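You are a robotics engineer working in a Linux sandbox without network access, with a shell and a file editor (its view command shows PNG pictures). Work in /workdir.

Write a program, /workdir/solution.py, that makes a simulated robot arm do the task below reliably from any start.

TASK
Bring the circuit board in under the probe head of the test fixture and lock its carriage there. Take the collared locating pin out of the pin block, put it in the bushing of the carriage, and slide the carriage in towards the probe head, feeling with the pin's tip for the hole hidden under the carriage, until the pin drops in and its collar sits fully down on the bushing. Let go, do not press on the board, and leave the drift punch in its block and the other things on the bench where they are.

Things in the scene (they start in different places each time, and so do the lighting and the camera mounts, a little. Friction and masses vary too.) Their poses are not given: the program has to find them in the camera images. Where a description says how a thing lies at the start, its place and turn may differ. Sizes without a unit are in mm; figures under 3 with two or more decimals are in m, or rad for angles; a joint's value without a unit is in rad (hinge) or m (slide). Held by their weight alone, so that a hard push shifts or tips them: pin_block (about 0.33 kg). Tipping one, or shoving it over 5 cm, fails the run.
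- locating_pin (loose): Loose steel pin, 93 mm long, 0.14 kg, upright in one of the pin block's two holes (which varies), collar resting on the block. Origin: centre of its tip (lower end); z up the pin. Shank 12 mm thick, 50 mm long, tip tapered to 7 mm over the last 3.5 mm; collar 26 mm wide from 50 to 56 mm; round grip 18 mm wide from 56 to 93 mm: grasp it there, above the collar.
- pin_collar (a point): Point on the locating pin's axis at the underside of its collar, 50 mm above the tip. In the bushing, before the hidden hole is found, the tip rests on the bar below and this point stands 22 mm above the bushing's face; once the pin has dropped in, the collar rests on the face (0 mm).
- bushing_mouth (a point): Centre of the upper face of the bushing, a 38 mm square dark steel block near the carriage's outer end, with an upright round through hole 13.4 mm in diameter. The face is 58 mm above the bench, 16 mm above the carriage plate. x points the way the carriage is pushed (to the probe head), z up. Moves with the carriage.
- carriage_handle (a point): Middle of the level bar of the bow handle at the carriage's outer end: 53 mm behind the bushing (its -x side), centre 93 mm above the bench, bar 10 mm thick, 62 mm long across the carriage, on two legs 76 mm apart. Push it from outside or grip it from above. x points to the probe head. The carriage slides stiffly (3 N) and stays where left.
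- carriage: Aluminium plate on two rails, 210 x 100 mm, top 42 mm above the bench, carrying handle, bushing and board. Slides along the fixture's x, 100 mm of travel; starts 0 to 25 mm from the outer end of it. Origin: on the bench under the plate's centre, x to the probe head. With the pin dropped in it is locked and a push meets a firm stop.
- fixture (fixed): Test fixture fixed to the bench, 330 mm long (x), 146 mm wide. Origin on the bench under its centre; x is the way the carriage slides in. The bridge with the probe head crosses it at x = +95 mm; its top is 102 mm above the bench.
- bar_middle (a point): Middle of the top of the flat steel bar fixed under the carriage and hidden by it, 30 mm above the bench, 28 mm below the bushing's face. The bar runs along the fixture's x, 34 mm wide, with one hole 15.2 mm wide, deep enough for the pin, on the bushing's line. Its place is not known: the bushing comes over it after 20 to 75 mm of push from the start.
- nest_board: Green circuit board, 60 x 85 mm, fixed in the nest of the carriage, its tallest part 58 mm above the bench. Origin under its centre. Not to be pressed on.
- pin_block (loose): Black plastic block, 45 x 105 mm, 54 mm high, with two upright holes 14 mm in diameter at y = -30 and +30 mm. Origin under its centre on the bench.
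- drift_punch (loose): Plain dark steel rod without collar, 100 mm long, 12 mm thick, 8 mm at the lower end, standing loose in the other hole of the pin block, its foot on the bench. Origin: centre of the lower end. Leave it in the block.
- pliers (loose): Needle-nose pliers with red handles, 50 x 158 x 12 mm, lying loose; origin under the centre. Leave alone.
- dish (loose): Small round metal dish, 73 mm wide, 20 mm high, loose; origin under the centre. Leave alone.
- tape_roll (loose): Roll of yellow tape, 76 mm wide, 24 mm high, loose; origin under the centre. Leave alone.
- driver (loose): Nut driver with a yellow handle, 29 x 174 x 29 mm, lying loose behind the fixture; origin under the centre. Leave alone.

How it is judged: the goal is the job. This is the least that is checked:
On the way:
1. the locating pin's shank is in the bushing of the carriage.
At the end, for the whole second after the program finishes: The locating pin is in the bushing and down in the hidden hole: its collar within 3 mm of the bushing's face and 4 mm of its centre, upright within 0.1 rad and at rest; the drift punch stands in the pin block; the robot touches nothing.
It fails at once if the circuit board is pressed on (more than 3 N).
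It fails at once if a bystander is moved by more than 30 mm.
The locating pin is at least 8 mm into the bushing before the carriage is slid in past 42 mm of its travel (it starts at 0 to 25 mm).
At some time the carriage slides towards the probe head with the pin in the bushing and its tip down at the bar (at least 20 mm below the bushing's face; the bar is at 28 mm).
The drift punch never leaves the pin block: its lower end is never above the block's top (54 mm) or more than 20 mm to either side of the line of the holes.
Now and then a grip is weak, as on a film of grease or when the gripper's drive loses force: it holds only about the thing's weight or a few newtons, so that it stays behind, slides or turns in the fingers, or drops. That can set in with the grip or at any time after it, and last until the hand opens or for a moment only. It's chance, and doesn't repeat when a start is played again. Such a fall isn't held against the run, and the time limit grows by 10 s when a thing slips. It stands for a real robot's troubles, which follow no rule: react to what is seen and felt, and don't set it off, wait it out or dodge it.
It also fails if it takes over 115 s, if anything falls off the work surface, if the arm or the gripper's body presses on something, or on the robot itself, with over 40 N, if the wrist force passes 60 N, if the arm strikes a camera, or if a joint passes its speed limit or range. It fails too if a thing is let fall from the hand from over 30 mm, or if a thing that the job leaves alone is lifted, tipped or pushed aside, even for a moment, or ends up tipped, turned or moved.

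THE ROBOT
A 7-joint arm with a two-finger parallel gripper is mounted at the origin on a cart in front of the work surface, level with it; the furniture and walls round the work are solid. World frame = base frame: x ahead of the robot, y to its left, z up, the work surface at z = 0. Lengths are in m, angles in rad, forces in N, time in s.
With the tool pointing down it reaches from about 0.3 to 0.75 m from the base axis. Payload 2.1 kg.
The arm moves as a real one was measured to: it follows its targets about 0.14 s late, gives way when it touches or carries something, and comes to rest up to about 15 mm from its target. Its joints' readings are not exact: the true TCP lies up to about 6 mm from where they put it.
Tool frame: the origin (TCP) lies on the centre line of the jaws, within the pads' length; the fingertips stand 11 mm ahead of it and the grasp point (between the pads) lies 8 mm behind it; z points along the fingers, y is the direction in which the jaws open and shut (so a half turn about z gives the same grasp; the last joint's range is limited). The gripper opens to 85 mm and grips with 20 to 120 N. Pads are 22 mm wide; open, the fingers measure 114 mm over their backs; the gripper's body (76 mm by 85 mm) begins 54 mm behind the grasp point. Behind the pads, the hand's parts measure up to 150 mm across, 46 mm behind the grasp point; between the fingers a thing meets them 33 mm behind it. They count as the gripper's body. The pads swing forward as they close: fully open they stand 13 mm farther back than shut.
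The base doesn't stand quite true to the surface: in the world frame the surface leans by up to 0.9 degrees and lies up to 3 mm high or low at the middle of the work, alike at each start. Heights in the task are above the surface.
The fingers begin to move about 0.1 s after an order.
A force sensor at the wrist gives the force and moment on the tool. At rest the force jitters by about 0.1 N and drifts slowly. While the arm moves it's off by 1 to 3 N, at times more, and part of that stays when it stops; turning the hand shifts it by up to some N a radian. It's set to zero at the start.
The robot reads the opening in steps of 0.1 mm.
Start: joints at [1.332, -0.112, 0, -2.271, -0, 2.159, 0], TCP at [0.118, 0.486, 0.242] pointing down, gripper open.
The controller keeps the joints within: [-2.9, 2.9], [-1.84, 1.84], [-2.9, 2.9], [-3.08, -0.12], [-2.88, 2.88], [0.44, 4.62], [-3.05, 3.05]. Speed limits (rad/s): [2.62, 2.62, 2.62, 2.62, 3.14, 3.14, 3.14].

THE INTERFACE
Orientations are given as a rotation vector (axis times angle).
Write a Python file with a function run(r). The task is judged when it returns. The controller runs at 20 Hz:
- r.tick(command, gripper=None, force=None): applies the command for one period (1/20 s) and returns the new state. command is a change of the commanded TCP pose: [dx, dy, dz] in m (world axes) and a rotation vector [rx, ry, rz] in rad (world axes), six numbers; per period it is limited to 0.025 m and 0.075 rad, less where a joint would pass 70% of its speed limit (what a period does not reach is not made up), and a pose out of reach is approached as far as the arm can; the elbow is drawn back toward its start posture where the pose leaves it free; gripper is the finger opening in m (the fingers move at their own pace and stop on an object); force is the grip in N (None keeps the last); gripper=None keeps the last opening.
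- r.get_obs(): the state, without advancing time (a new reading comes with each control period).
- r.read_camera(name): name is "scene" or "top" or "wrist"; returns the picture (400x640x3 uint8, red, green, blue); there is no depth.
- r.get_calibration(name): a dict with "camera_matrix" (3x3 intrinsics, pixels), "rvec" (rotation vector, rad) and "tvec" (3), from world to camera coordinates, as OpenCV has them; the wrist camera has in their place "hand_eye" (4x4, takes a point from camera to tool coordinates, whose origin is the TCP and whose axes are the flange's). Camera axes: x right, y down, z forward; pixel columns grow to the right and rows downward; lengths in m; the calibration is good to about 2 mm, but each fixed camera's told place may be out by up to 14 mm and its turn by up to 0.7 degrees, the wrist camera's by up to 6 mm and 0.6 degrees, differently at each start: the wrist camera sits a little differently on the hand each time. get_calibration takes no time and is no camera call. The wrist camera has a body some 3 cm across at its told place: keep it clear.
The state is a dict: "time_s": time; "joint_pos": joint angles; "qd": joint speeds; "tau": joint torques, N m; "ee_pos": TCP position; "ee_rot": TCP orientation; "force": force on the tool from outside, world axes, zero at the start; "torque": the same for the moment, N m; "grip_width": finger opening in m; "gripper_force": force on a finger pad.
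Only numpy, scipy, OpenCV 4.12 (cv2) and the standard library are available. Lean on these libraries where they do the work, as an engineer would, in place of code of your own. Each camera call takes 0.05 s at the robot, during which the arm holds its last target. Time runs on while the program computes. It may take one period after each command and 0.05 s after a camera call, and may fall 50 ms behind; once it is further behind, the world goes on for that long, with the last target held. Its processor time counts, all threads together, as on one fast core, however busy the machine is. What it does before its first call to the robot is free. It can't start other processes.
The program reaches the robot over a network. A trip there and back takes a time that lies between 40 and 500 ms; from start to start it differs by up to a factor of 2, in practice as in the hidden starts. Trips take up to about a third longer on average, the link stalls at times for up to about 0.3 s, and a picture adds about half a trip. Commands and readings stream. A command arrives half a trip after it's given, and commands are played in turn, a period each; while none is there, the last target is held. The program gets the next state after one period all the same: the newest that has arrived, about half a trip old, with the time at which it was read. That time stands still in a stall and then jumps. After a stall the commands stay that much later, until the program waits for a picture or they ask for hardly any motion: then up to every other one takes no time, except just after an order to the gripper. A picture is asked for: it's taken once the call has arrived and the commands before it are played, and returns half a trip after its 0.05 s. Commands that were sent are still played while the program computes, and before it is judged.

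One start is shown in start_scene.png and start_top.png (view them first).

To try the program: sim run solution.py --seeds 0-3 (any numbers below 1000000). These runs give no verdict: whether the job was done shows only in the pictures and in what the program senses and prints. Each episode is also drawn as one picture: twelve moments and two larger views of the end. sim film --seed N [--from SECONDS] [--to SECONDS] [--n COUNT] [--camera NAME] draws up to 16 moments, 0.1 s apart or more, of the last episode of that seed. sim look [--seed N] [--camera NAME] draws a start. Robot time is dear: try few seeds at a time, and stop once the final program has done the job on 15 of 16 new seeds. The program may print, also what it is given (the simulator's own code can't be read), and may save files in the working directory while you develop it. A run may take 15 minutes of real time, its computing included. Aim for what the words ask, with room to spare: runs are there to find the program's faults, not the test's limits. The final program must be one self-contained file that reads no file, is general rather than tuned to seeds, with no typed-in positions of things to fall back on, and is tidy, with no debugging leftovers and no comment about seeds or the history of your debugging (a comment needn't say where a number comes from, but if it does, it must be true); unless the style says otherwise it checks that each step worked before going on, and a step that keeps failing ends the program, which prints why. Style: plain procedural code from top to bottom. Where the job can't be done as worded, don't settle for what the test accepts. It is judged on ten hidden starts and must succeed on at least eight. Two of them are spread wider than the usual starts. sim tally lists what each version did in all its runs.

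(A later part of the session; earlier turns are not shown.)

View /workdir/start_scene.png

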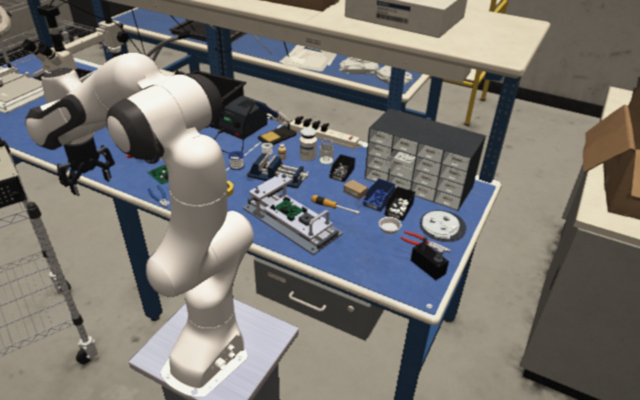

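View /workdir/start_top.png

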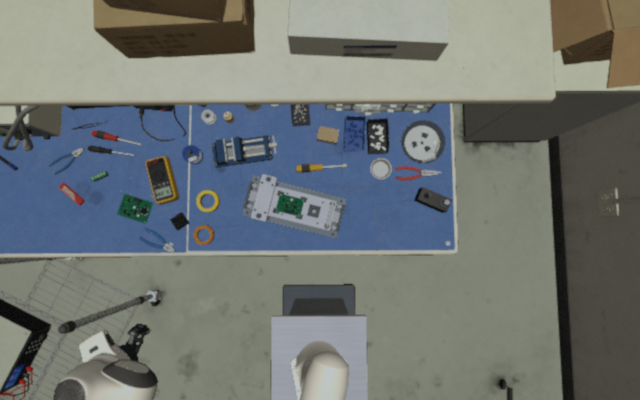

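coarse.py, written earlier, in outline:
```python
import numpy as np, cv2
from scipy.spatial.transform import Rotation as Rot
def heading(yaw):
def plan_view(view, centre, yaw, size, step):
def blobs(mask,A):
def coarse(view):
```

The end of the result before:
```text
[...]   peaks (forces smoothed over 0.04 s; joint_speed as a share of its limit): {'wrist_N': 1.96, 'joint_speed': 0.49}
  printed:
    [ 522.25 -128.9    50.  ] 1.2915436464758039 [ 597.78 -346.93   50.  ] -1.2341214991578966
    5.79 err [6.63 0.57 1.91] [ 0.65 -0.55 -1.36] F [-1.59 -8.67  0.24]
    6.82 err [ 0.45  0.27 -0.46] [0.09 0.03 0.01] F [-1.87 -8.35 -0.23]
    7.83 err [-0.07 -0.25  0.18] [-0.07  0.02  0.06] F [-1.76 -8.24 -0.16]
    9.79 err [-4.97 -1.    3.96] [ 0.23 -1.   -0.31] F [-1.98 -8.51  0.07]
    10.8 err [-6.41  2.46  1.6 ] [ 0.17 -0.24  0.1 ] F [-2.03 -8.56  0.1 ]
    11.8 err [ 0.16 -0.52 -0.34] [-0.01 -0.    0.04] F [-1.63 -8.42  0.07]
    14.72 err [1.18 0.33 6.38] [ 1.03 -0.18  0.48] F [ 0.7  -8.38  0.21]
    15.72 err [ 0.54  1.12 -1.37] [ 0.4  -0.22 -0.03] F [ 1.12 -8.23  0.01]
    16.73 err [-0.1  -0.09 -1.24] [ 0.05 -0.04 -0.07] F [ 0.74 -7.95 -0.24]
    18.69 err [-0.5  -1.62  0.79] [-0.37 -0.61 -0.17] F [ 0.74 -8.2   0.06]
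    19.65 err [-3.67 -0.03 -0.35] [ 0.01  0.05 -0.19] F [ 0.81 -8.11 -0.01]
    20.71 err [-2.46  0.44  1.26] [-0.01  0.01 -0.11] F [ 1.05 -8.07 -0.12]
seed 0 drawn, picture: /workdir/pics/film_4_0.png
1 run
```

```bash
cd /workdir; cat > util.py <<'E'
import numpy as np, cv2
def plot(t,rows,fn='p.png',W=1500,H=200):
    out=[]
    for name,Y in rows:
        Y=np.asarray(Y,float).reshape(len(t),-1);im=np.full((H,W,3),255,np.uint8)
        lo,hi=Y.min(),Y.max()+1e-9;X=lambda a:(70+(a-t[0])/(t[-1]-t[0])*(W-80));V=lambda a:(H-15-(a-lo)/(hi-lo)*(H-30))
        st=10**np.floor(np.log10((hi-lo)/2));st*=1 if (hi-lo)/st<7 else 2 if (hi-lo)/st<14 else 5
        for v in np.arange(np.ceil(lo/st)*st,hi,st):
            cv2.line(im,(70,int(V(v))),(W,int(V(v))),(220,)*3);cv2.putText(im,f'{v:.4g}',(2,int(V(v))+4),0,.42,(0,0,0))
        for v in np.arange(np.ceil(t[0]),t[-1],1 if t[-1]-t[0]<45 else 5):
            cv2.line(im,(int(X(v)),0),(int(X(v)),H),(220,)*3);cv2.putText(im,f'{v:.0f}',(int(X(v)),H-2),0,.4,(0,0,0))
        for y,c in zip(Y.T,[(0,0,255),(0,160,0),(255,0,0),(0,0,0),(200,0,200),(0,200,200),(200,200,0)]):
            cv2.polylines(im,[np.c_[X(t),V(y)].astype(np.int32)],False,c,1,cv2.LINE_AA)
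        cv2.putText(im,name,(80,14),0,.5,(0,0,0));im[-1]=0;out.append(im)
    cv2.imwrite(fn,np.vstack(out))
def grid(ims,n,s=1,fn='m.png'):
    ims=[cv2.resize(np.ascontiguousarray(i[...,::-1]),None,fx=s,fy=s,interpolation=cv2.INTER_CUBIC) for i in ims]
    while len(ims)%n: ims.append(ims[0]*0)
    cv2.imwrite(fn,np.vstack([np.hstack(ims[i:i+n]) for i in range(0,len(ims),n)]))
E
python3 -c "
from util import *;import pickle
from scipy.spatial.transform import Rotation as Rot
cal,top,L,P=pickle.load(open('d/ex1.pkl','rb'))
grid([p[0] for p in P],2,1.5)
g=lambda k:np.array([l[k] for l in L])
t=g('time_s')
plot(t,[('err',np.clip((g('cp')-g('ee_pos'))*1e3,-20,20)),('rerr',np.clip(np.degrees((Rot.from_rotvec(g('cr'))*Rot.from_rotvec(g('ee_rot')).inv()).as_rotvec()),-3,3)),('pos',np.clip((g('ee_pos')-L[-1]['ee_pos'])*1e3,-15,15)),('cmd',np.clip((g('cp')-L[-1]['cp'])*1e3,-15,15)),('F',g('force')),('T',g('torque')),('w',g('grip_width'))])
"
```

View /workdir/m.png

View /workdir/p.png

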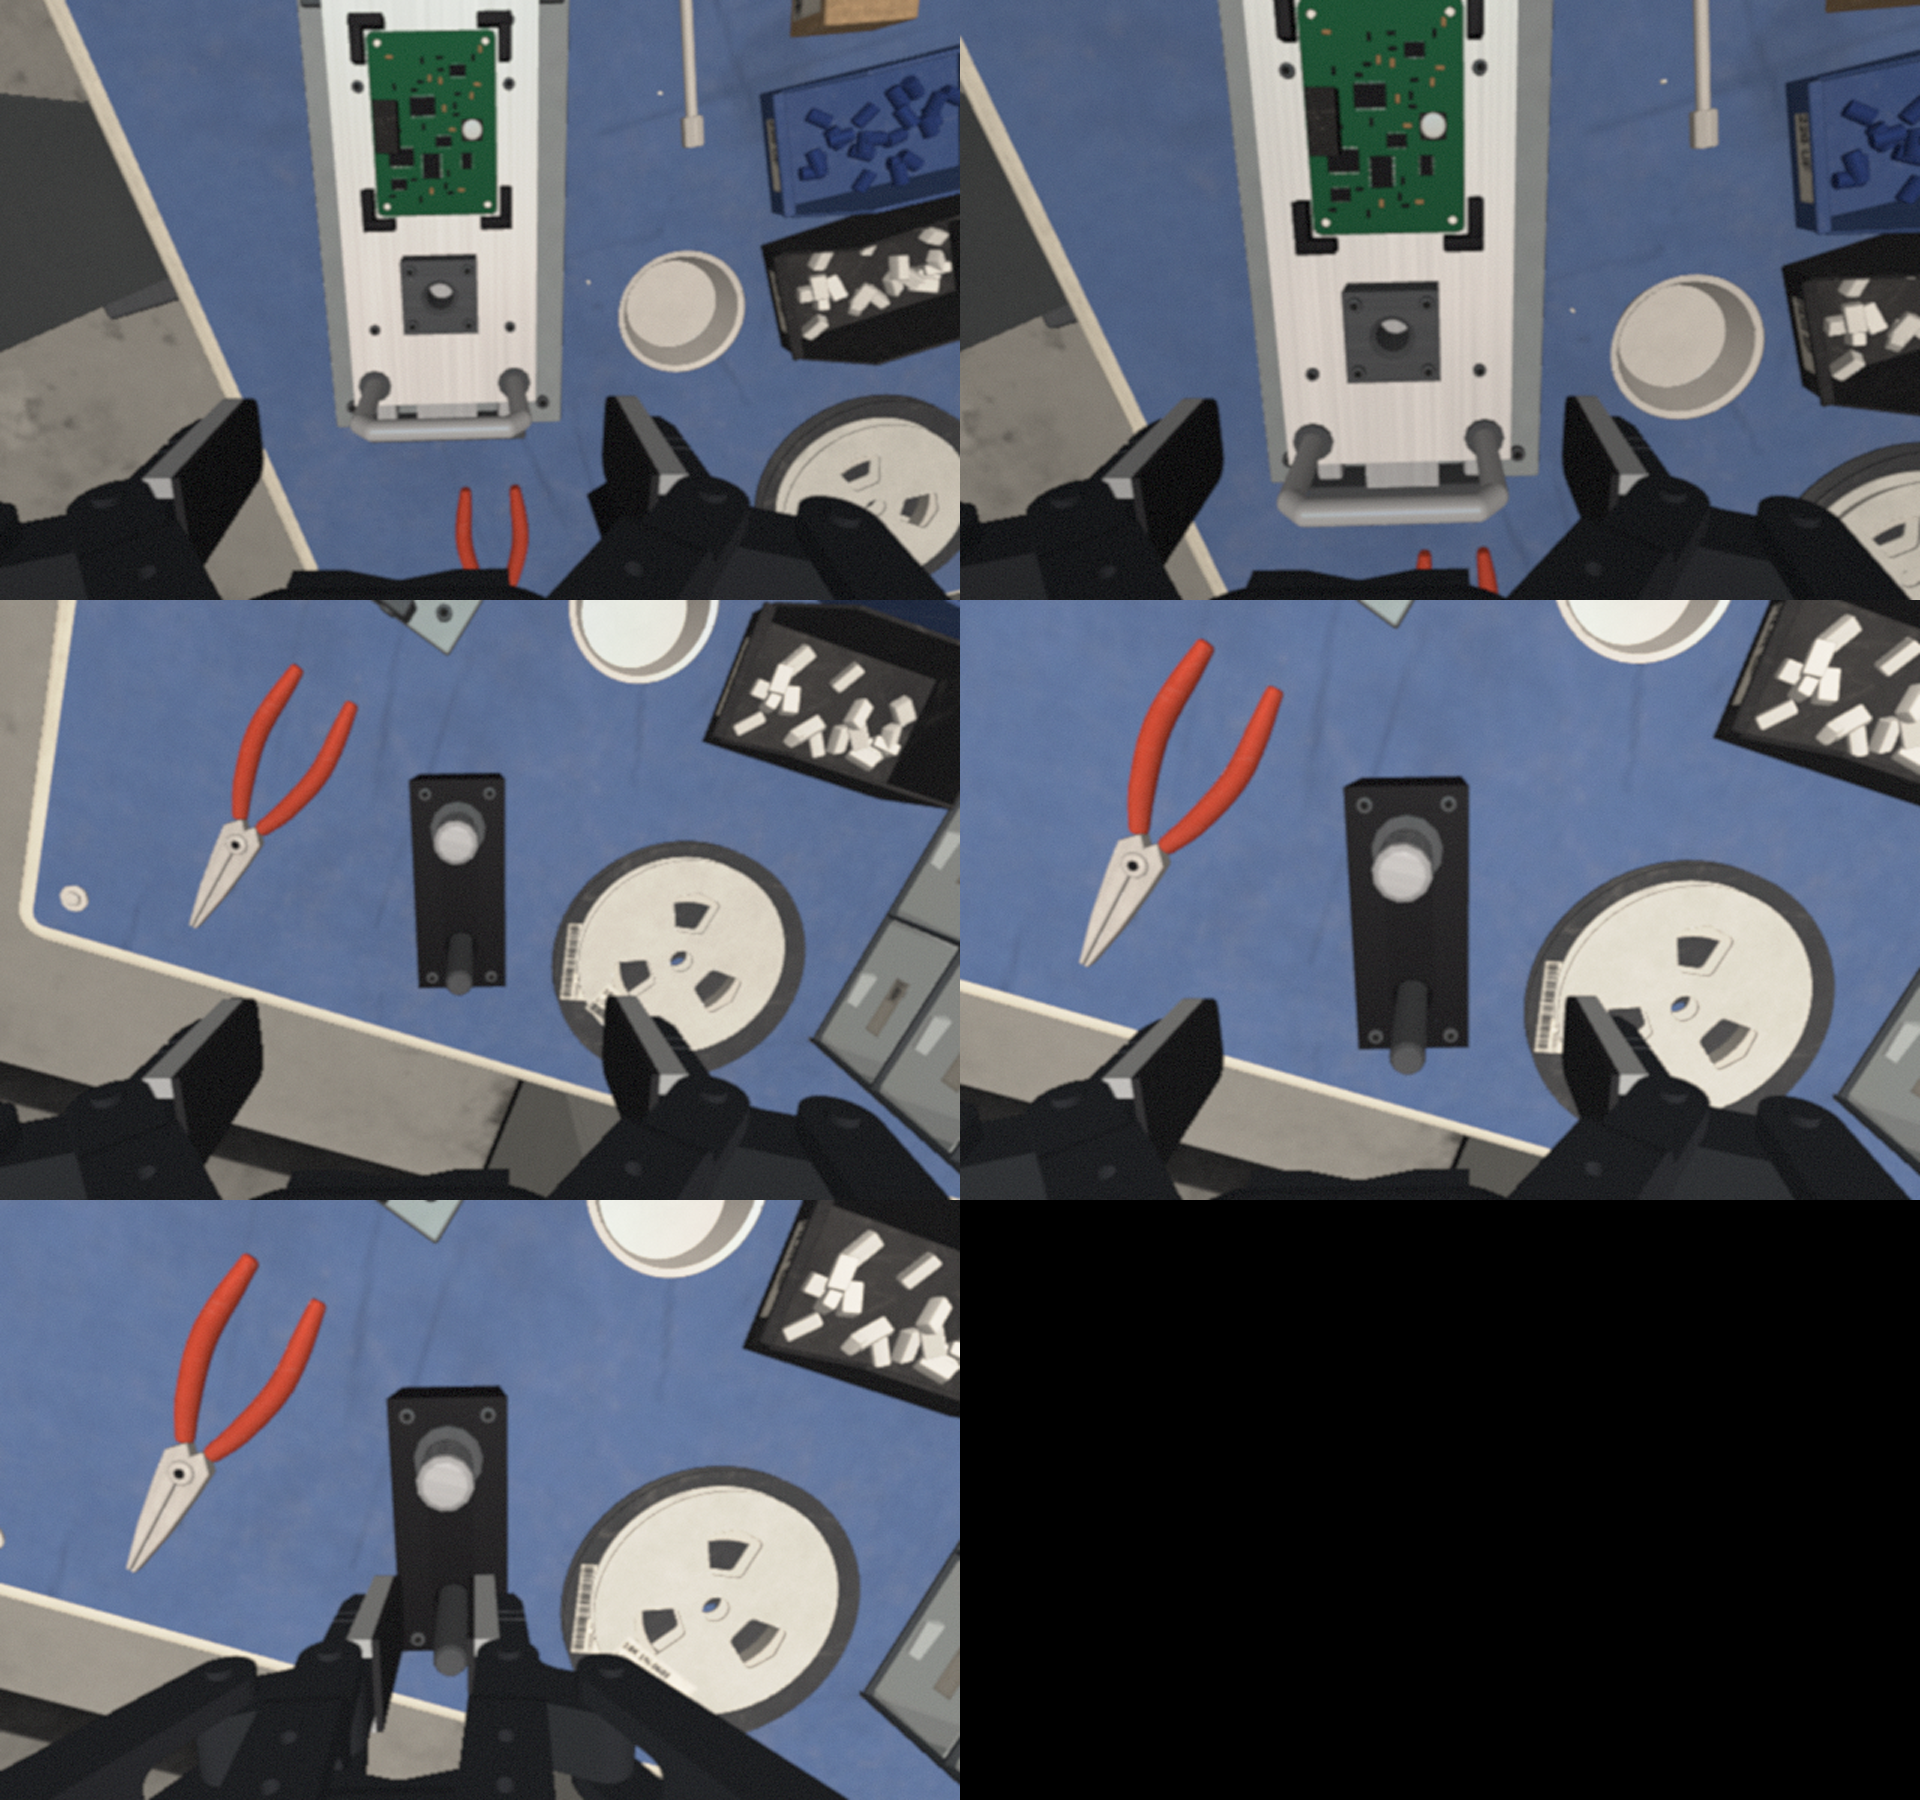

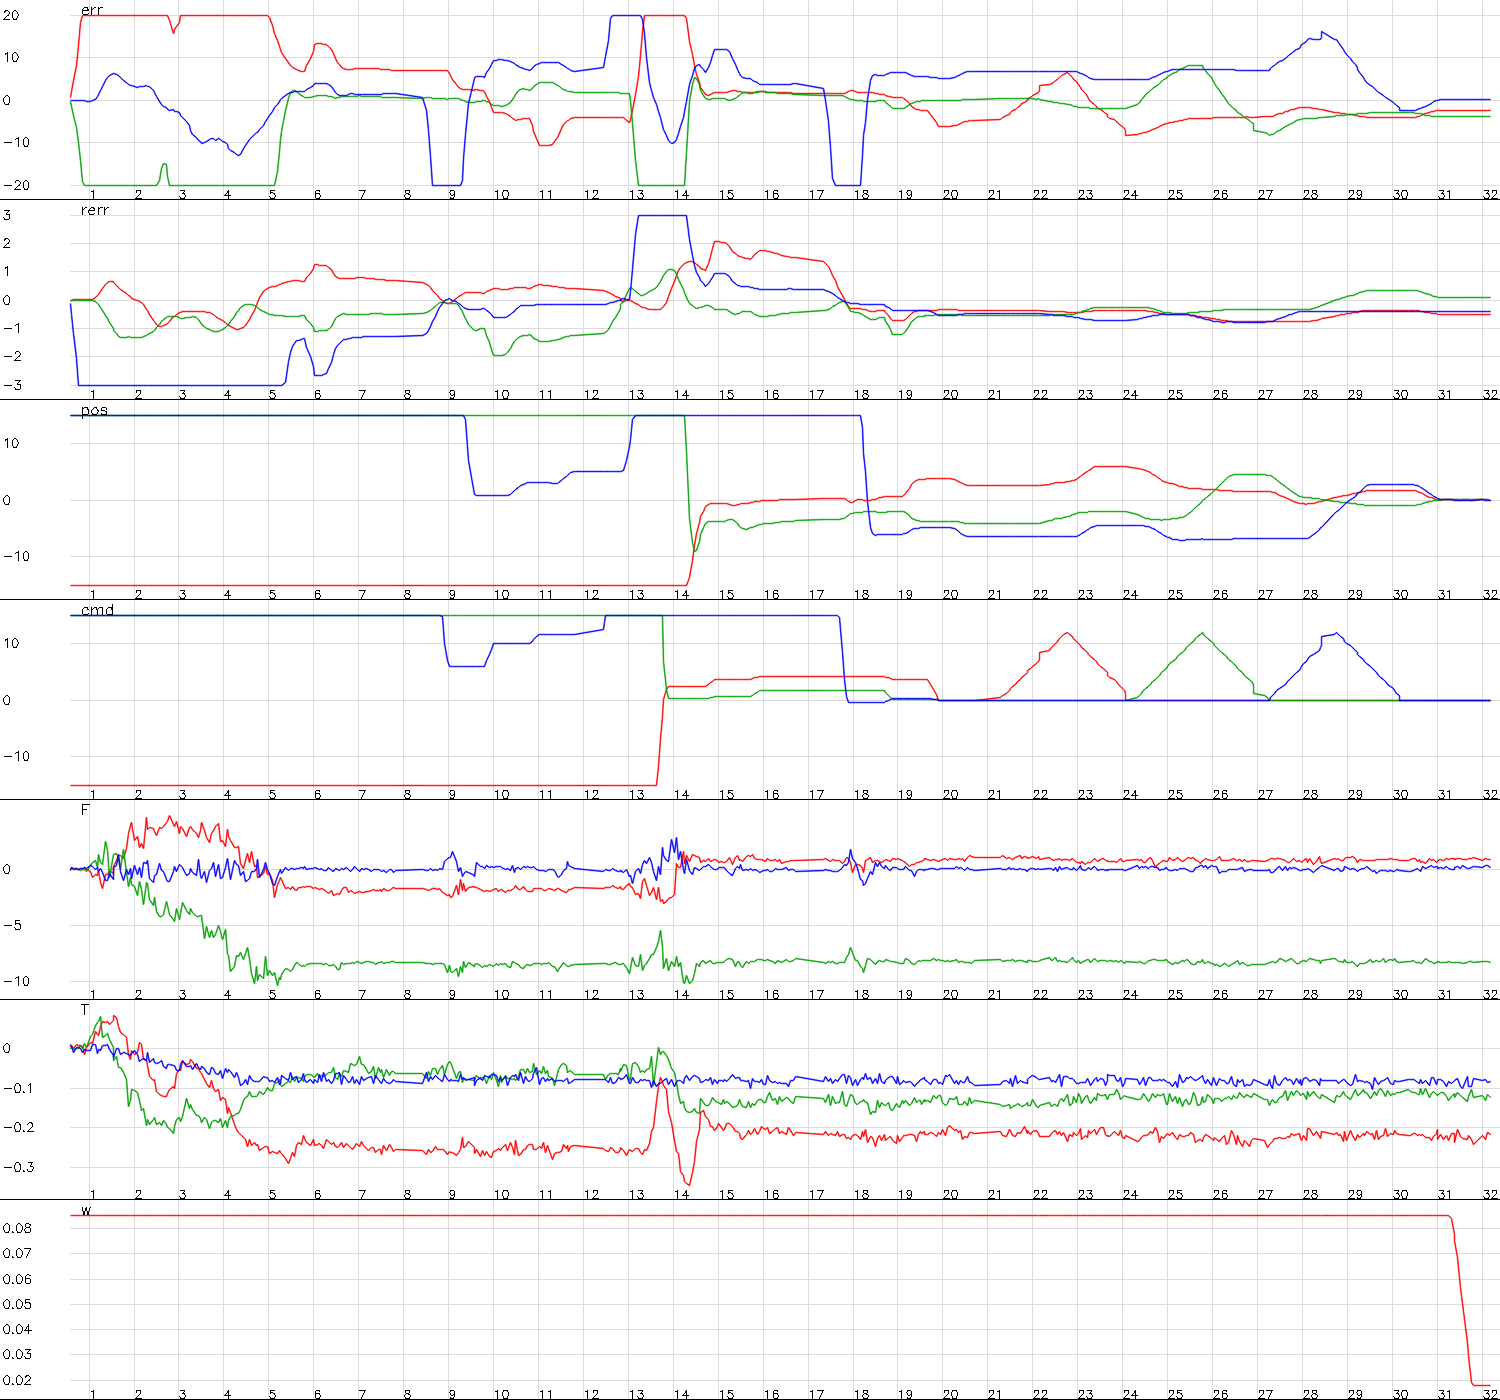

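```bash
cd /workdir; cat > kin.py <<'E'
import numpy as np
from scipy.spatial.transform import Rotation as Rot
DH=[(0,.333,0),(0,0,-1),(0,.316,1),(.0825,0,1),(-.0825,.384,-1),(0,0,1),(.088,.107,1)]
def fk(q):
    R=np.eye(3);p=np.zeros(3);Z=[];P=[]
    for (a,d,al),t in zip(DH,q):
        p=p+R[:,0]*a;R=R@Rot.from_euler('XZ',[al*np.pi/2,t]).as_matrix();p=p+R[:,2]*d;Z.append(R[:,2]);P.append(p)
    return np.array(Z),np.array(P),R
def jac(q,tcp):
    Z,P,R=fk(q);return np.vstack([np.cross(Z,tcp-P).T,Z.T])
E
cat > t3.py <<'E'
from util import *;from kin import *;import pickle
np.set_printoptions(precision=4,suppress=True)
cal,top,L,P=pickle.load(open('d/ex1.pkl','rb'))
g=lambda k:np.array([l[k] for l in L])
for l in L[::100]:
    Z,Pp,R=fk(l['joint_pos']);print(R.T@(l['ee_pos']-Pp[-1]),(Rot.from_matrix(R).inv()*Rot.from_rotvec(l['ee_rot'])).as_rotvec(),l['joint_pos'])
t=g('time_s');D=9
cp=np.roll(g('cp'),D,0);cr=np.roll(g('cr'),D,0)
e=np.c_[cp-g('ee_pos'),(Rot.from_rotvec(cr)*Rot.from_rotvec(g('ee_rot')).inv()).as_rotvec()]
eq=np.clip(1e3*np.array([np.linalg.pinv(jac(l['joint_pos'],l['ee_pos']))@x for l,x in zip(L,e)]),-30,30)
dq=np.clip(np.gradient(g('joint_pos'),axis=0)*1e3,-2,2)
plot(t,[('e246',eq[:,1::2]),('dq246',dq[:,1::2]),('e1357',eq[:,::2]),('dq1357',dq[:,::2]),('tau1357',np.clip(g('tau')[:,::2],-3,3)),('tau246',np.clip((g('tau')-L[-1]['tau'])[:,1::2],-4,4))],H=240,W=1800)
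E
python3 t3.py
```

View /workdir/p.png

```text
[ 0.     -0.      0.1624] [0. 0. 0.] [ 1.332  -0.1119 -0.     -2.2717  0.      2.159  -0.    ]
[-0.     -0.      0.1624] [ 0. -0. -0.] [ 0.0759  0.041  -0.3218 -2.2125 -0.0016  2.2447  1.5788]
[-0.     -0.      0.1624] [-0. -0. -0.] [-0.1792  0.1679 -0.063  -2.2181  0.0112  2.3824  1.6017]
[-0.     -0.      0.1624] [ 0. -0.  0.] [-0.5099  0.5078 -0.019  -1.5543  0.0113  2.0618  0.7011]
[-0.     -0.      0.1624] [ 0. -0.  0.] [-0.5113  0.5862 -0.0133 -1.595   0.0113  2.1813  0.7011]
[-0.     -0.      0.1624] [ 0. -0.  0.] [-0.5211  0.5708 -0.0023 -1.6213  0.0112  2.1921  0.7036]
```

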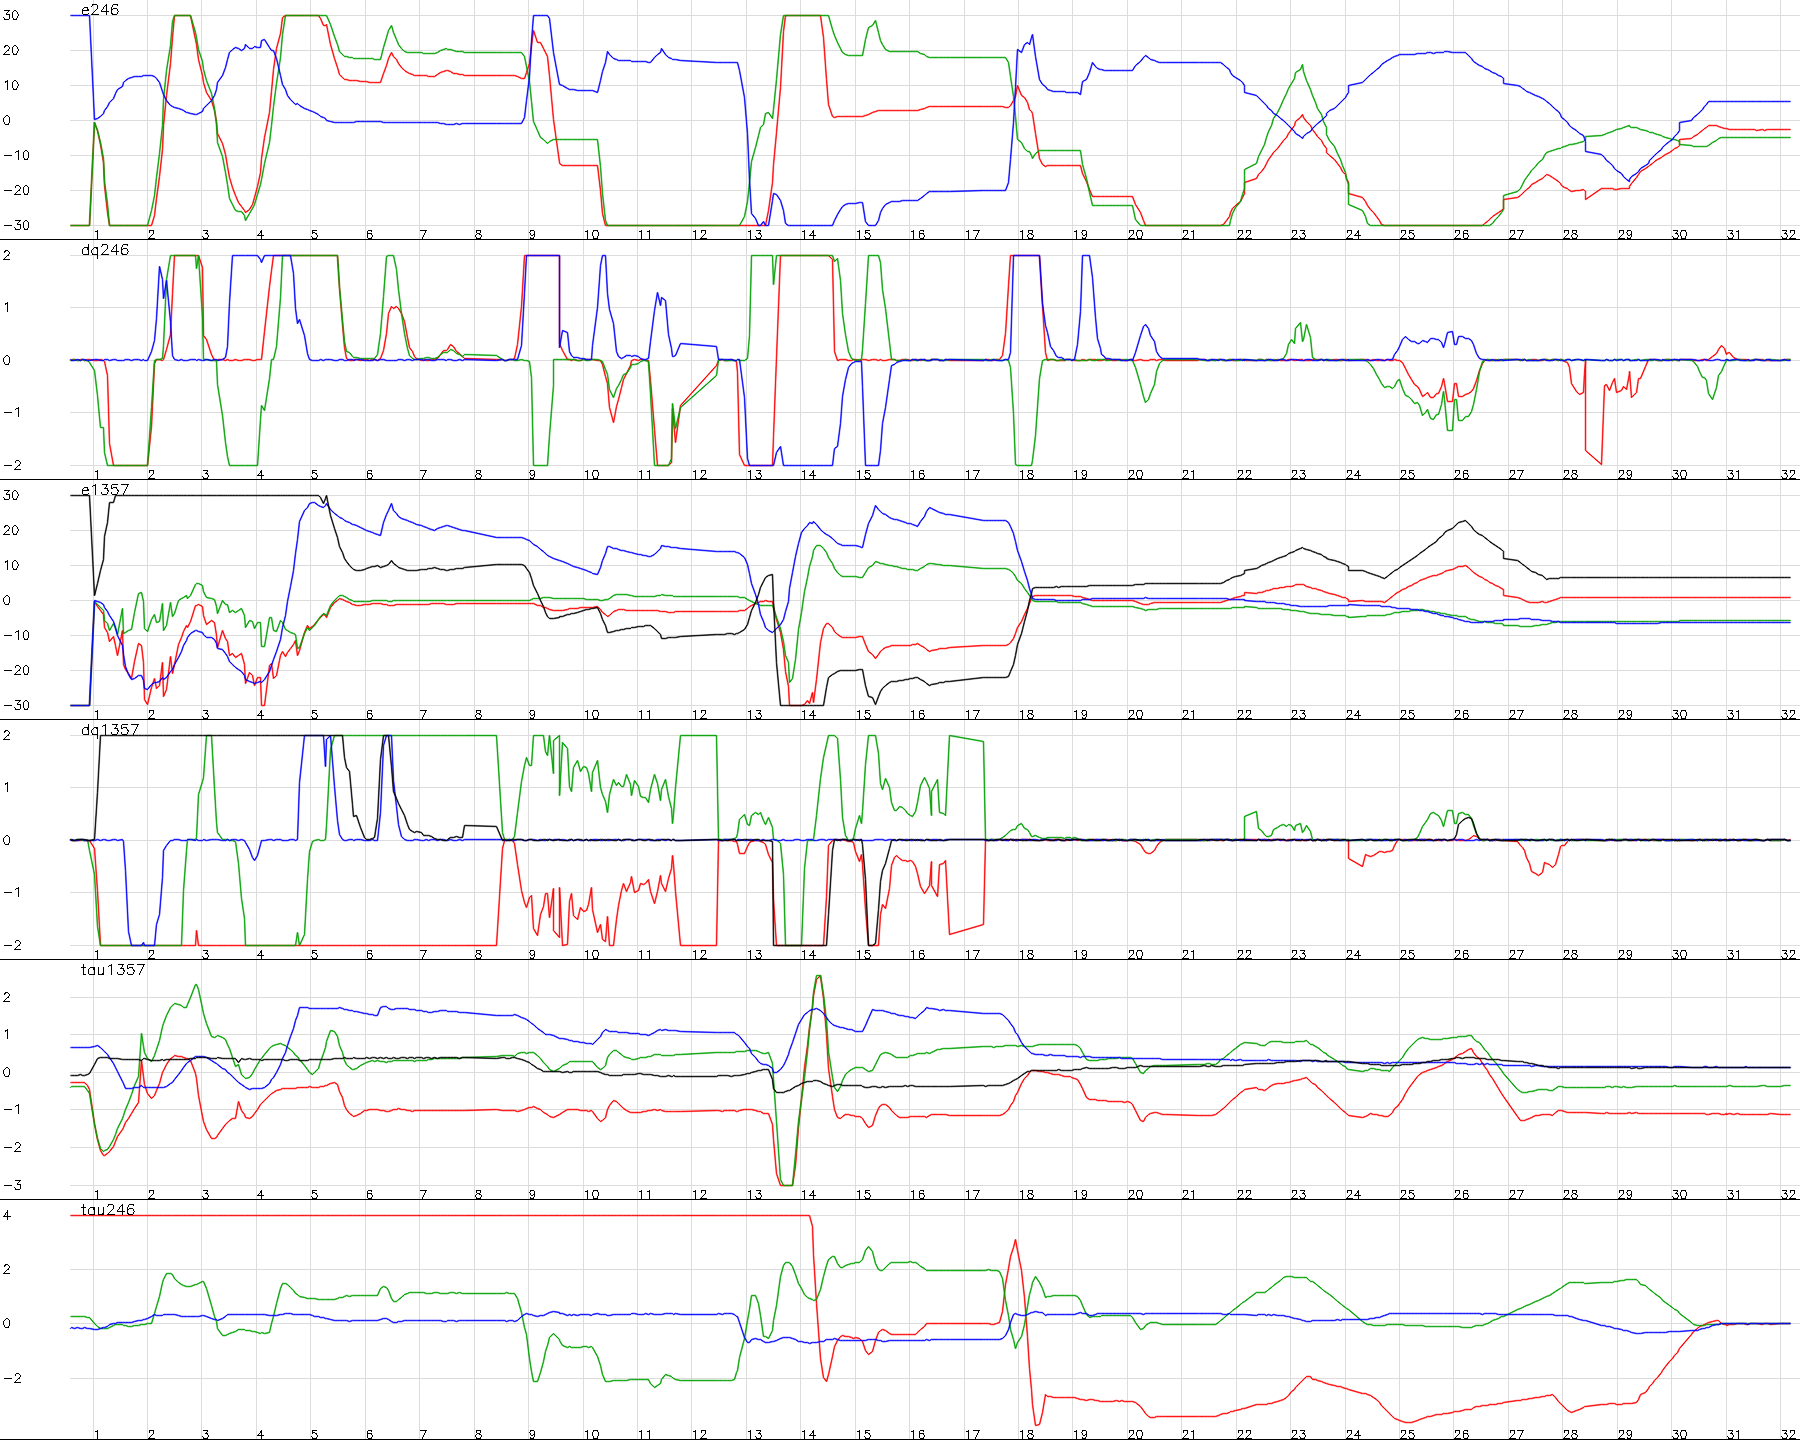

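```bash
cd /workdir; python3 -c "
from util import *;import pickle
cal,top,L,P=pickle.load(open('d/ex1.pkl','rb'))
G=lambda i:(255*(i/255.)**.6).astype(np.uint8)
grid([G(P[1][0][160:290,220:360]),G(P[3][0][100:230,230:370]),G(P[3][0][255:385,70:210]),G(P[1][0][255:385,360:500]),G(P[4][0][235:365,215:355]),G(P[0][0][130:260,220:360])],2,5)"
```

View /workdir/m.png

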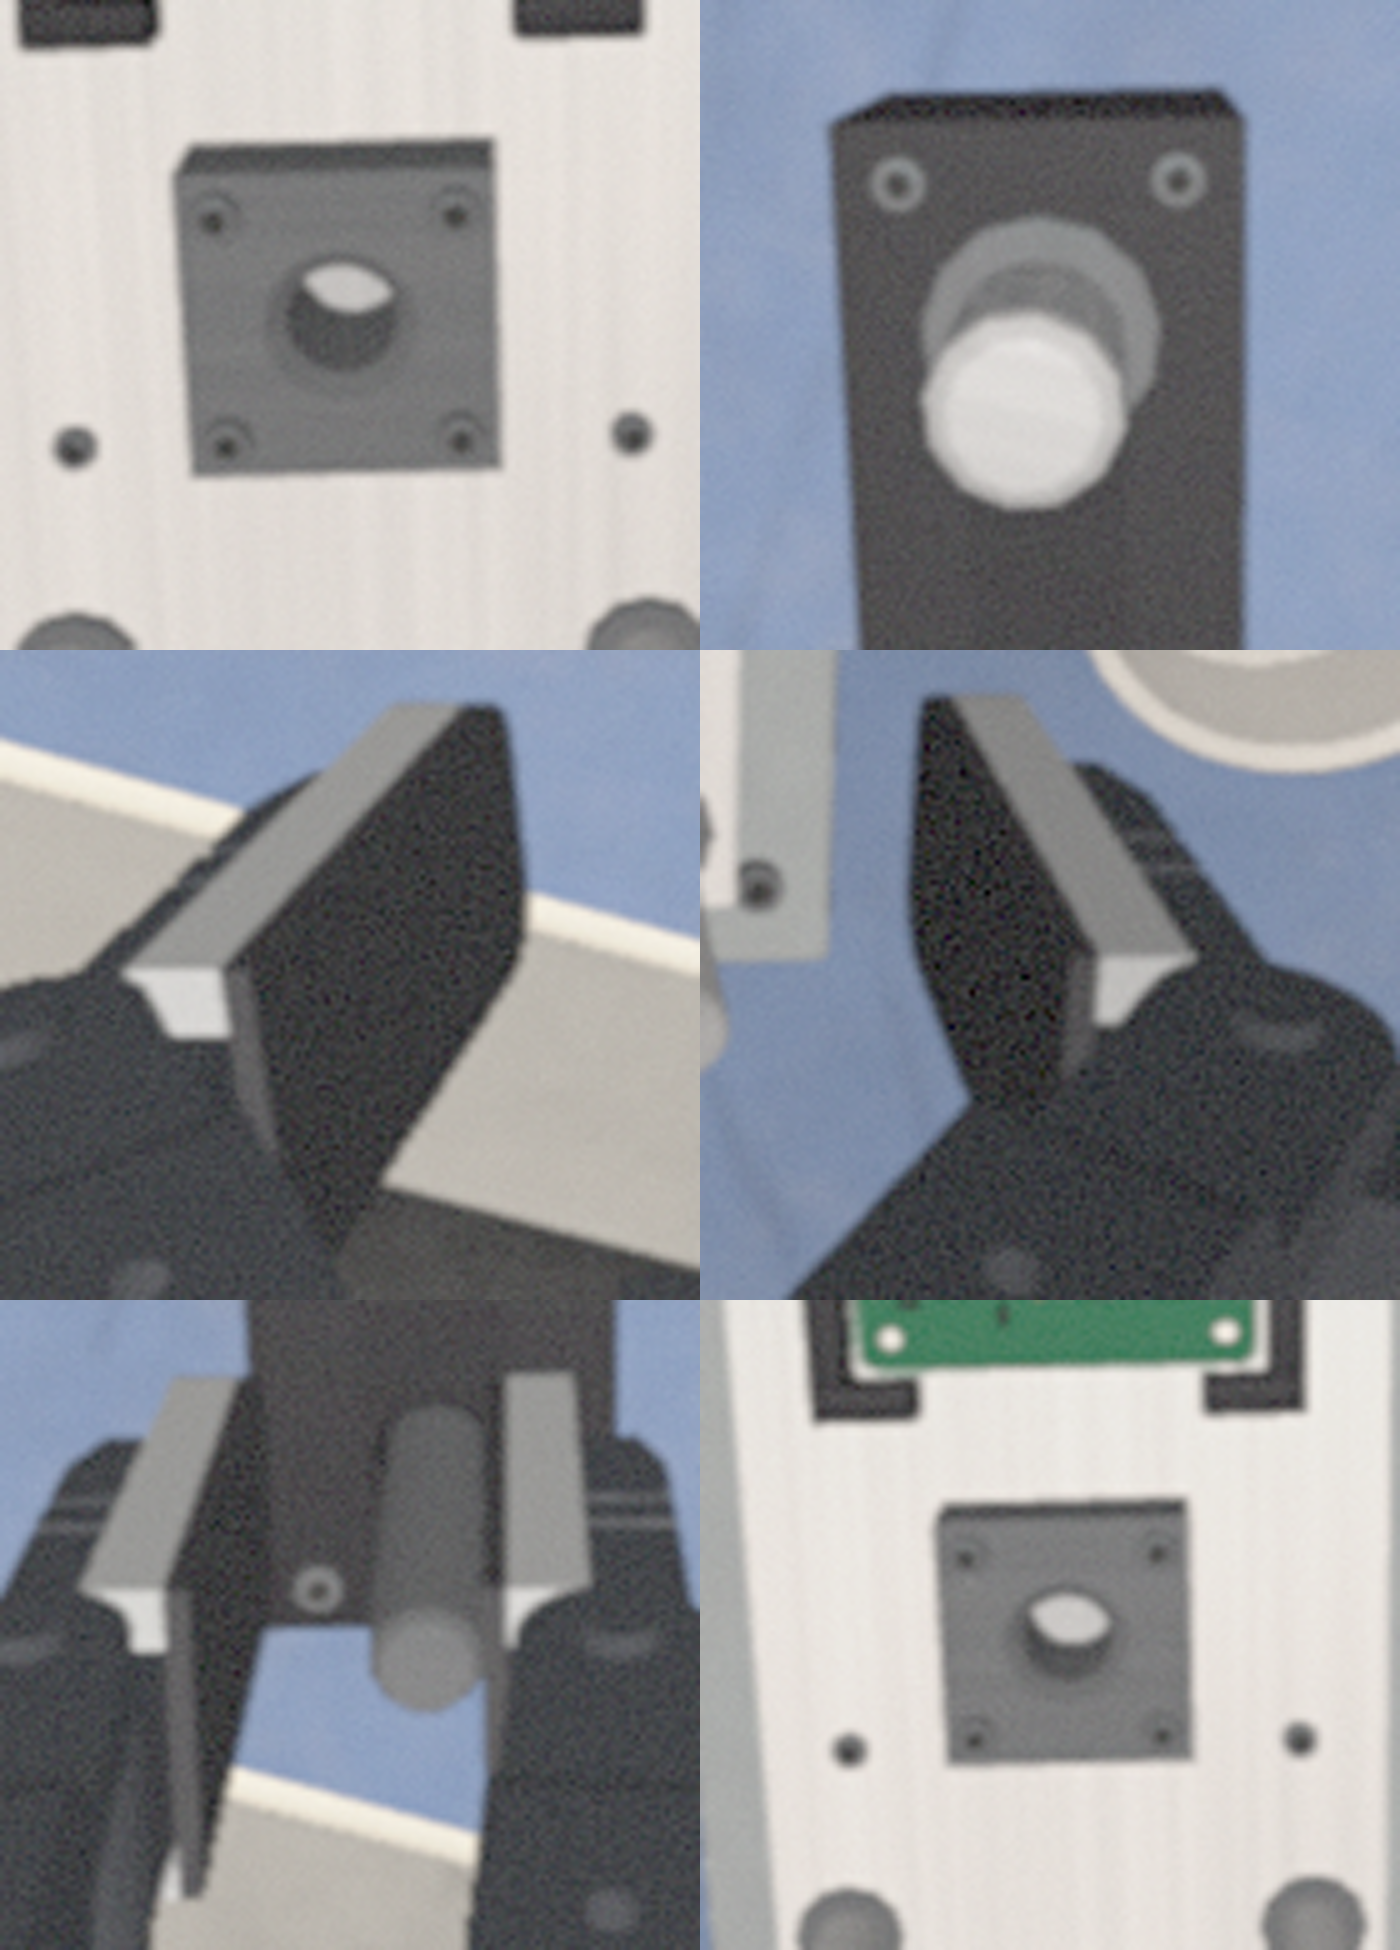

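```bash
cd /workdir; for s in 10 11 12 13 14 15 16 17 18 19 20 21; do f=$(sim look --seed $s --camera wrist | cut -d' ' -f2); cp $f d/w_$s.png; done
cat > vis.py <<'E'
from coarse import *
from scipy.optimize import least_squares
from scipy.ndimage import map_coordinates, gaussian_filter1d
import itertools
UP=np.array([0,0,1.])
def project(view,P):
    _,K,R,eye=view
    c=(P-eye)@R@K.T
    return c[...,:2]/c[...,2:]
def sample(gray,uv):
    return map_coordinates(gray,[uv[...,1],uv[...,0]],order=1,mode='nearest')
def line(a,b,n):
    p=np.linspace(a,b,n+3)[1:-1]
    return np.stack([p[:-1],p[1:]],1)
def edge_pixels(view,seg):
    uv=project(view,seg);t=uv[...,1,:]-uv[...,0,:]
    n=np.stack([-t[...,1],t[...,0]],-1)
    return uv.mean(-2),n/(np.linalg.norm(n,axis=-1,keepdims=True)+1e-9)
def fit_edges(view,gray,model,x0,spread,reaches=(8,4,2)):
    x0=np.asarray(x0,float);x=x0.copy();spread=np.asarray(spread)
    for reach in reaches:
        uv,n=edge_pixels(view,model(x))
        s=np.arange(-reach-2,reach+2.01,.125)
        g=gaussian_filter1d(sample(gray,uv[:,None]+s[:,None]*n[:,None]),6,order=1)[:,16:-16]*8
        k=g.argmax(1);ok=(g.max(1)>3)&(k>0)&(k<g.shape[1]-1)
        found=uv+s[16+k,None]*n
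        miss=lambda x:((project(view,model(x)).mean(1)-found)*n).sum(1)
        x=least_squares(lambda x:np.r_[miss(x)[ok],(x-x0)/spread*.5],x,x_scale=spread,loss='cauchy',f_scale=reach/4,max_nfev=15).x
    return x,ok&(abs(miss(x))<.8),miss(x)
def wrist_view(img,o,K,he):
    R=Rot.from_rotvec(o['ee_rot']).as_matrix()
    return img,K,R@he[:3,:3],o['ee_pos']+R@he[:3,3]
def box_corners(x,size):
    c=np.array(list(itertools.product((-.5,.5),(-.5,.5),(-1,0))))*size
    return x[:3]+Rot.from_euler('z',x[3]).apply(c)
def box_outline(view,x0,size):
    h=cv2.convexHull(project(view,box_corners(x0,size)).astype(np.float32),returnPoints=False,clockwise=True)[:,0]
    def model(x):
        c=box_corners(x,size)[h]
        return np.vstack([line(a,b,14) for a,b in zip(c,np.roll(c,-1,0)) if a[2]==b[2]])
    return model
def circle(c,r,n=36):
    a=-np.linspace(0,2*np.pi,n+1);p=c+r*np.c_[np.cos(a),np.sin(a),0*a]
    return np.stack([p[:-1],p[1:]],1)
def draw(view,segs,ok=None,s=3):
    im=cv2.resize((255*(view[0]/255.)**.7).astype(np.uint8),None,fx=s,fy=s,interpolation=cv2.INTER_CUBIC)
    uv,n=edge_pixels(view,segs)
    for i,(p,d) in enumerate(zip(uv,n)):
        p=(p+.5)*s-.5;cv2.line(im,tuple(p.round().astype(int)),tuple((p+4*d).round().astype(int)),(0,255,0) if ok is None or ok[i] else (255,0,0),1)
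    return im
E
cat > t4.py <<'E'
from vis import *;from util import *;import pickle,glob
np.set_printoptions(precision=2,suppress=True,linewidth=160)
cal,top,L,P=pickle.load(open('d/ex1.pkl','rb'))
K=cal['wrist']['camera_matrix'];he=cal['wrist']['hand_eye'].copy()
def pads(y=.0442,z0=-.002,z1=-.0395,x=-.011,d=.004):
    e=np.vstack([line([x,y,z0],[x,y,z1],12),line([x,y,z1],[x+d,y,z1],4),line([x+d,y,z1],[x+d,y+.003,z1],4),line([x,y+.005,z1],[x,y,z1],6)])
    return np.vstack([e,e[:,::-1]*[1,-1,1]])
def cal_f(img):
    v=(img,K,he[:3,:3],he[:3,3]);g=img.mean(2);E=pads()
    G=np.array(list(itertools.product(np.arange(-8,8.1,.7)*1e-3,repeat=3)))
    uv,n=edge_pixels(v,E+G[:,None,None]);sc=np.tanh((sample(g,uv+2*n)-sample(g,uv-2*n))/50).mean(1)
    m=lambda x:Rot.from_rotvec(x[3:]).apply((E+x[:3]-he[:3,3]).reshape(-1,3)).reshape(E.shape)+he[:3,3]
    x,ok,ms=fit_edges(v,g,m,np.r_[G[sc.argmax()],0,0,0],[.005]*3+[.003]*3,(3,2))
    print(round(sc.max(),2),x[:3]*1e3,np.degrees(x[3:]),ok.mean(),ms[[0,11,13,17,22,26,37,39,43,48]]);return x,draw(v,m(x),ok,4)[1000:1500,250:2050]
out=[]
for p in P[:4]: x,im=cal_f(p[0])
out.append(im)
X=[]
for f in sorted(glob.glob('d/w_*')):
    x_,im=cal_f(cv2.imread(f)[...,::-1].copy());X.append(x_)
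print(np.mean(X,0)*1e3,np.std(X,0)*1e3)
out.append(im);grid(out,1)
he2=he.copy();he2[:3,3]-=x[:3];he2[:3,:3]=Rot.from_rotvec(-x[3:]).as_matrix()@he[:3,:3]
for H in(he,he2):
  for im,o in P[:2]:
    v=wrist_view(im,o,K,H);x0=np.array([.522,-.129,.058,1.29]);m=box_outline(v,x0,[.038,.038,.016])
    x,ok,_=fit_edges(v,im[...,0].astype(float),m,x0,[.02,.02,.01,.1],(16,8,4,2));print('bush',x*1e3,ok.mean())
    def m2(x):
        u,w=heading(x[3]),heading(x[3]+np.pi/2);c=x[:3]-.016*UP
        return np.vstack([m(x),line(c+.05*w-.04*u,c+.05*w+.1*u,30),line(c-.05*w+.1*u,c-.05*w-.04*u,30)])
    x,ok,_=fit_edges(v,im[...,0].astype(float),m2,x,[.02,.02,.01,.1],(4,2));print('  +plate',x*1e3,ok.mean())
  for im,o in P[2:]:
    v=wrist_view(im,o,K,H);x0=np.array([.598,-.347,.054,-1.23]);m=box_outline(v,x0,[.105,.045,.054])
    x,ok,_=fit_edges(v,im[...,2].astype(float),m,x0,[.02,.02,.01,.1],(24,8,4,2));print('blk',x*1e3,ok.mean())
    c=x[:3]-.03*heading(x[3])+.042*UP
    x,ok,_=fit_edges(v,im[...,0].astype(float),lambda x:circle(x,.009),c,[.02,.02,.01]);print('  pin',c*1e3,x*1e3,ok.mean())
E
python3 t4.py
```

View /workdir/m.png

```text
0.81 [ 2.69 -3.09 -0.89] [-0.52  0.19 -0.18] 0.9615384615384616 [-0.02  0.01 -0.14  0.51  0.24  0.46  0.15 -0.09  0.26  0.01]
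0.79 [ 2.41 -3.1  -0.75] [-0.52  0.35 -0.18] 0.9615384615384616 [ 0.25 -0.1   0.05  0.51  0.21  0.14  0.13 -0.08  0.33  0.02]
0.83 [ 2.48 -3.09 -0.78] [-0.52  0.32 -0.17] 0.9615384615384616 [ 0.18 -0.01 -0.14  0.51  0.21  0.03  0.09 -0.01  0.25 -0.01]
0.84 [ 2.36 -3.08 -0.72] [-0.52  0.38 -0.18] 0.9615384615384616 [ 0.28  0.04 -0.13  0.57  0.15  0.21  0.16  0.04  0.41 -0.05]
0.79 [3.16 2.78 3.76] [-0.42  0.07 -0.15] 0.9423076923076923 [ 0.04  0.22 -0.06  0.22  0.15  0.66 -0.   -0.17 -1.81 -0.05]
0.9 [ 4.05 -1.07  3.09] [0.34 0.26 0.01] 0.9615384615384616 [ 0.27 -0.07  0.05  0.42  0.19  0.31  0.34  0.09 -0.38 -0.02]
0.86 [-2.44 -0.29 -3.01] [-0.17  0.18  0.04] 0.9230769230769231 [-0.21 -0.12  0.09  0.4   0.21  1.85 -0.16 -0.04 -0.84 -0.03]
0.87 [ 0.27 -3.01 -2.15] [ 0.13 -0.08  0.1 ] 0.9423076923076923 [-0.25  0.01  0.08  0.57  0.19 -0.1  -0.02  0.12  0.46 -0.08]
0.83 [ 2.41 -2.05 -0.52] [-0.17 -0.01 -0.04] 0.9615384615384616 [-0.14 -0.05  0.14  0.71  0.17  0.5   0.12  0.11  0.01 -0.01]
0.82 [-2.46  4.71 -2.45] [-0.19  0.65 -0.  ] 0.9230769230769231 [ 0.09  0.03 -0.03  0.56  0.17  0.48  0.19 -0.08 -1.94 -0.07]
0.79 [ 2.76  0.8  -2.45] [0.05 0.06 0.1 ] 0.9423076923076923 [ 1.28 -0.11 -0.01  0.4   0.23  0.01 -0.13  0.08 -0.06 -0.06]
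0.88 [-3.85  0.61 -3.03] [0.1  0.15 0.37] 0.9230769230769231 [ 0.2   0.01 -0.02  0.78  0.32  1.12  0.12  0.04 -1.29 -0.09]
0.88 [ 3.06 -1.41 -3.3 ] [0.   0.12 0.21] 0.9423076923076923 [ 0.13 -0.25 -0.02  0.26  0.12  0.91 -0.1  -0.05  0.51 -0.01]
0.88 [1.49 2.27 0.56] [-0.05 -0.01  0.36] 0.9423076923076923 [-0.01  0.22  0.09  0.5   0.13  0.63  0.07 -0.07 -1.08 -0.16]
0.74 [-1.02 -0.91 -1.34] [-0.27  0.28 -0.14] 0.8653846153846154 [ 0.81 -0.22 -0.11  0.16 -0.06  1.04  0.01 -0.07 -0.57  0.06]
0.91 [-2.29  0.01 -0.6 ] [ 0.11  0.19 -0.05] 0.9423076923076923 [ 0.34 -0.01 -0.12  0.37  0.26  0.17  0.13  0.03 -1.56 -0.07]
[ 0.43  0.2  -0.95 -0.79  2.68  1.18] [2.62 2.1  2.26 3.48 3.18 2.87]
bush [ 514.18 -134.52   56.63 1311.78] 1.0
  +plate [ 514.46 -133.41   61.07 1311.14] 0.8879310344827587
bush [ 514.85 -134.72   58.22 1312.62] 1.0
  +plate [ 514.98 -133.8    61.05 1311.3 ] 0.8793103448275862
blk [  602.55  -346.91    53.24 -1216.68] 0.9107142857142857
  pin [ 592.15 -318.78   95.24] [ 592.93 -319.39   92.99] 1.0
blk [  602.89  -347.      53.92 -1217.96] 0.9464285714285714
  pin [ 592.52 -318.85   95.92] [ 593.28 -319.61   93.47] 1.0
blk [  602.81  -347.02    54.02 -1218.94] 0.75
  pin [ 592.47 -318.86   96.02] [ 593.26 -319.61   93.57] 1.0
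bush [ 514.6  -130.15   55.35 1308.13] 1.0
  +plate [ 514.96 -129.12   59.67 1307.42] 0.9741379310344828
bush [ 514.6  -130.62   56.78 1308.75] 1.0
  +plate [ 514.86 -129.75   59.59 1307.78] 0.9310344827586207
blk [  600.29  -342.95    52.42 -1219.75] 0.9107142857142857
  pin [ 589.97 -314.78   94.42] [ 590.58 -316.08   92.07] 1.0
blk [  600.22  -343.61    52.94 -1221.33] 0.9464285714285714
  pin [ 589.95 -315.42   94.94] [ 590.52 -316.91   92.26] 1.0
blk [  600.17  -343.57    52.6  -1221.9 ] 0.75
  pin [ 589.91 -315.38   94.6 ] [ 590.56 -316.84   92.37] 1.0
```

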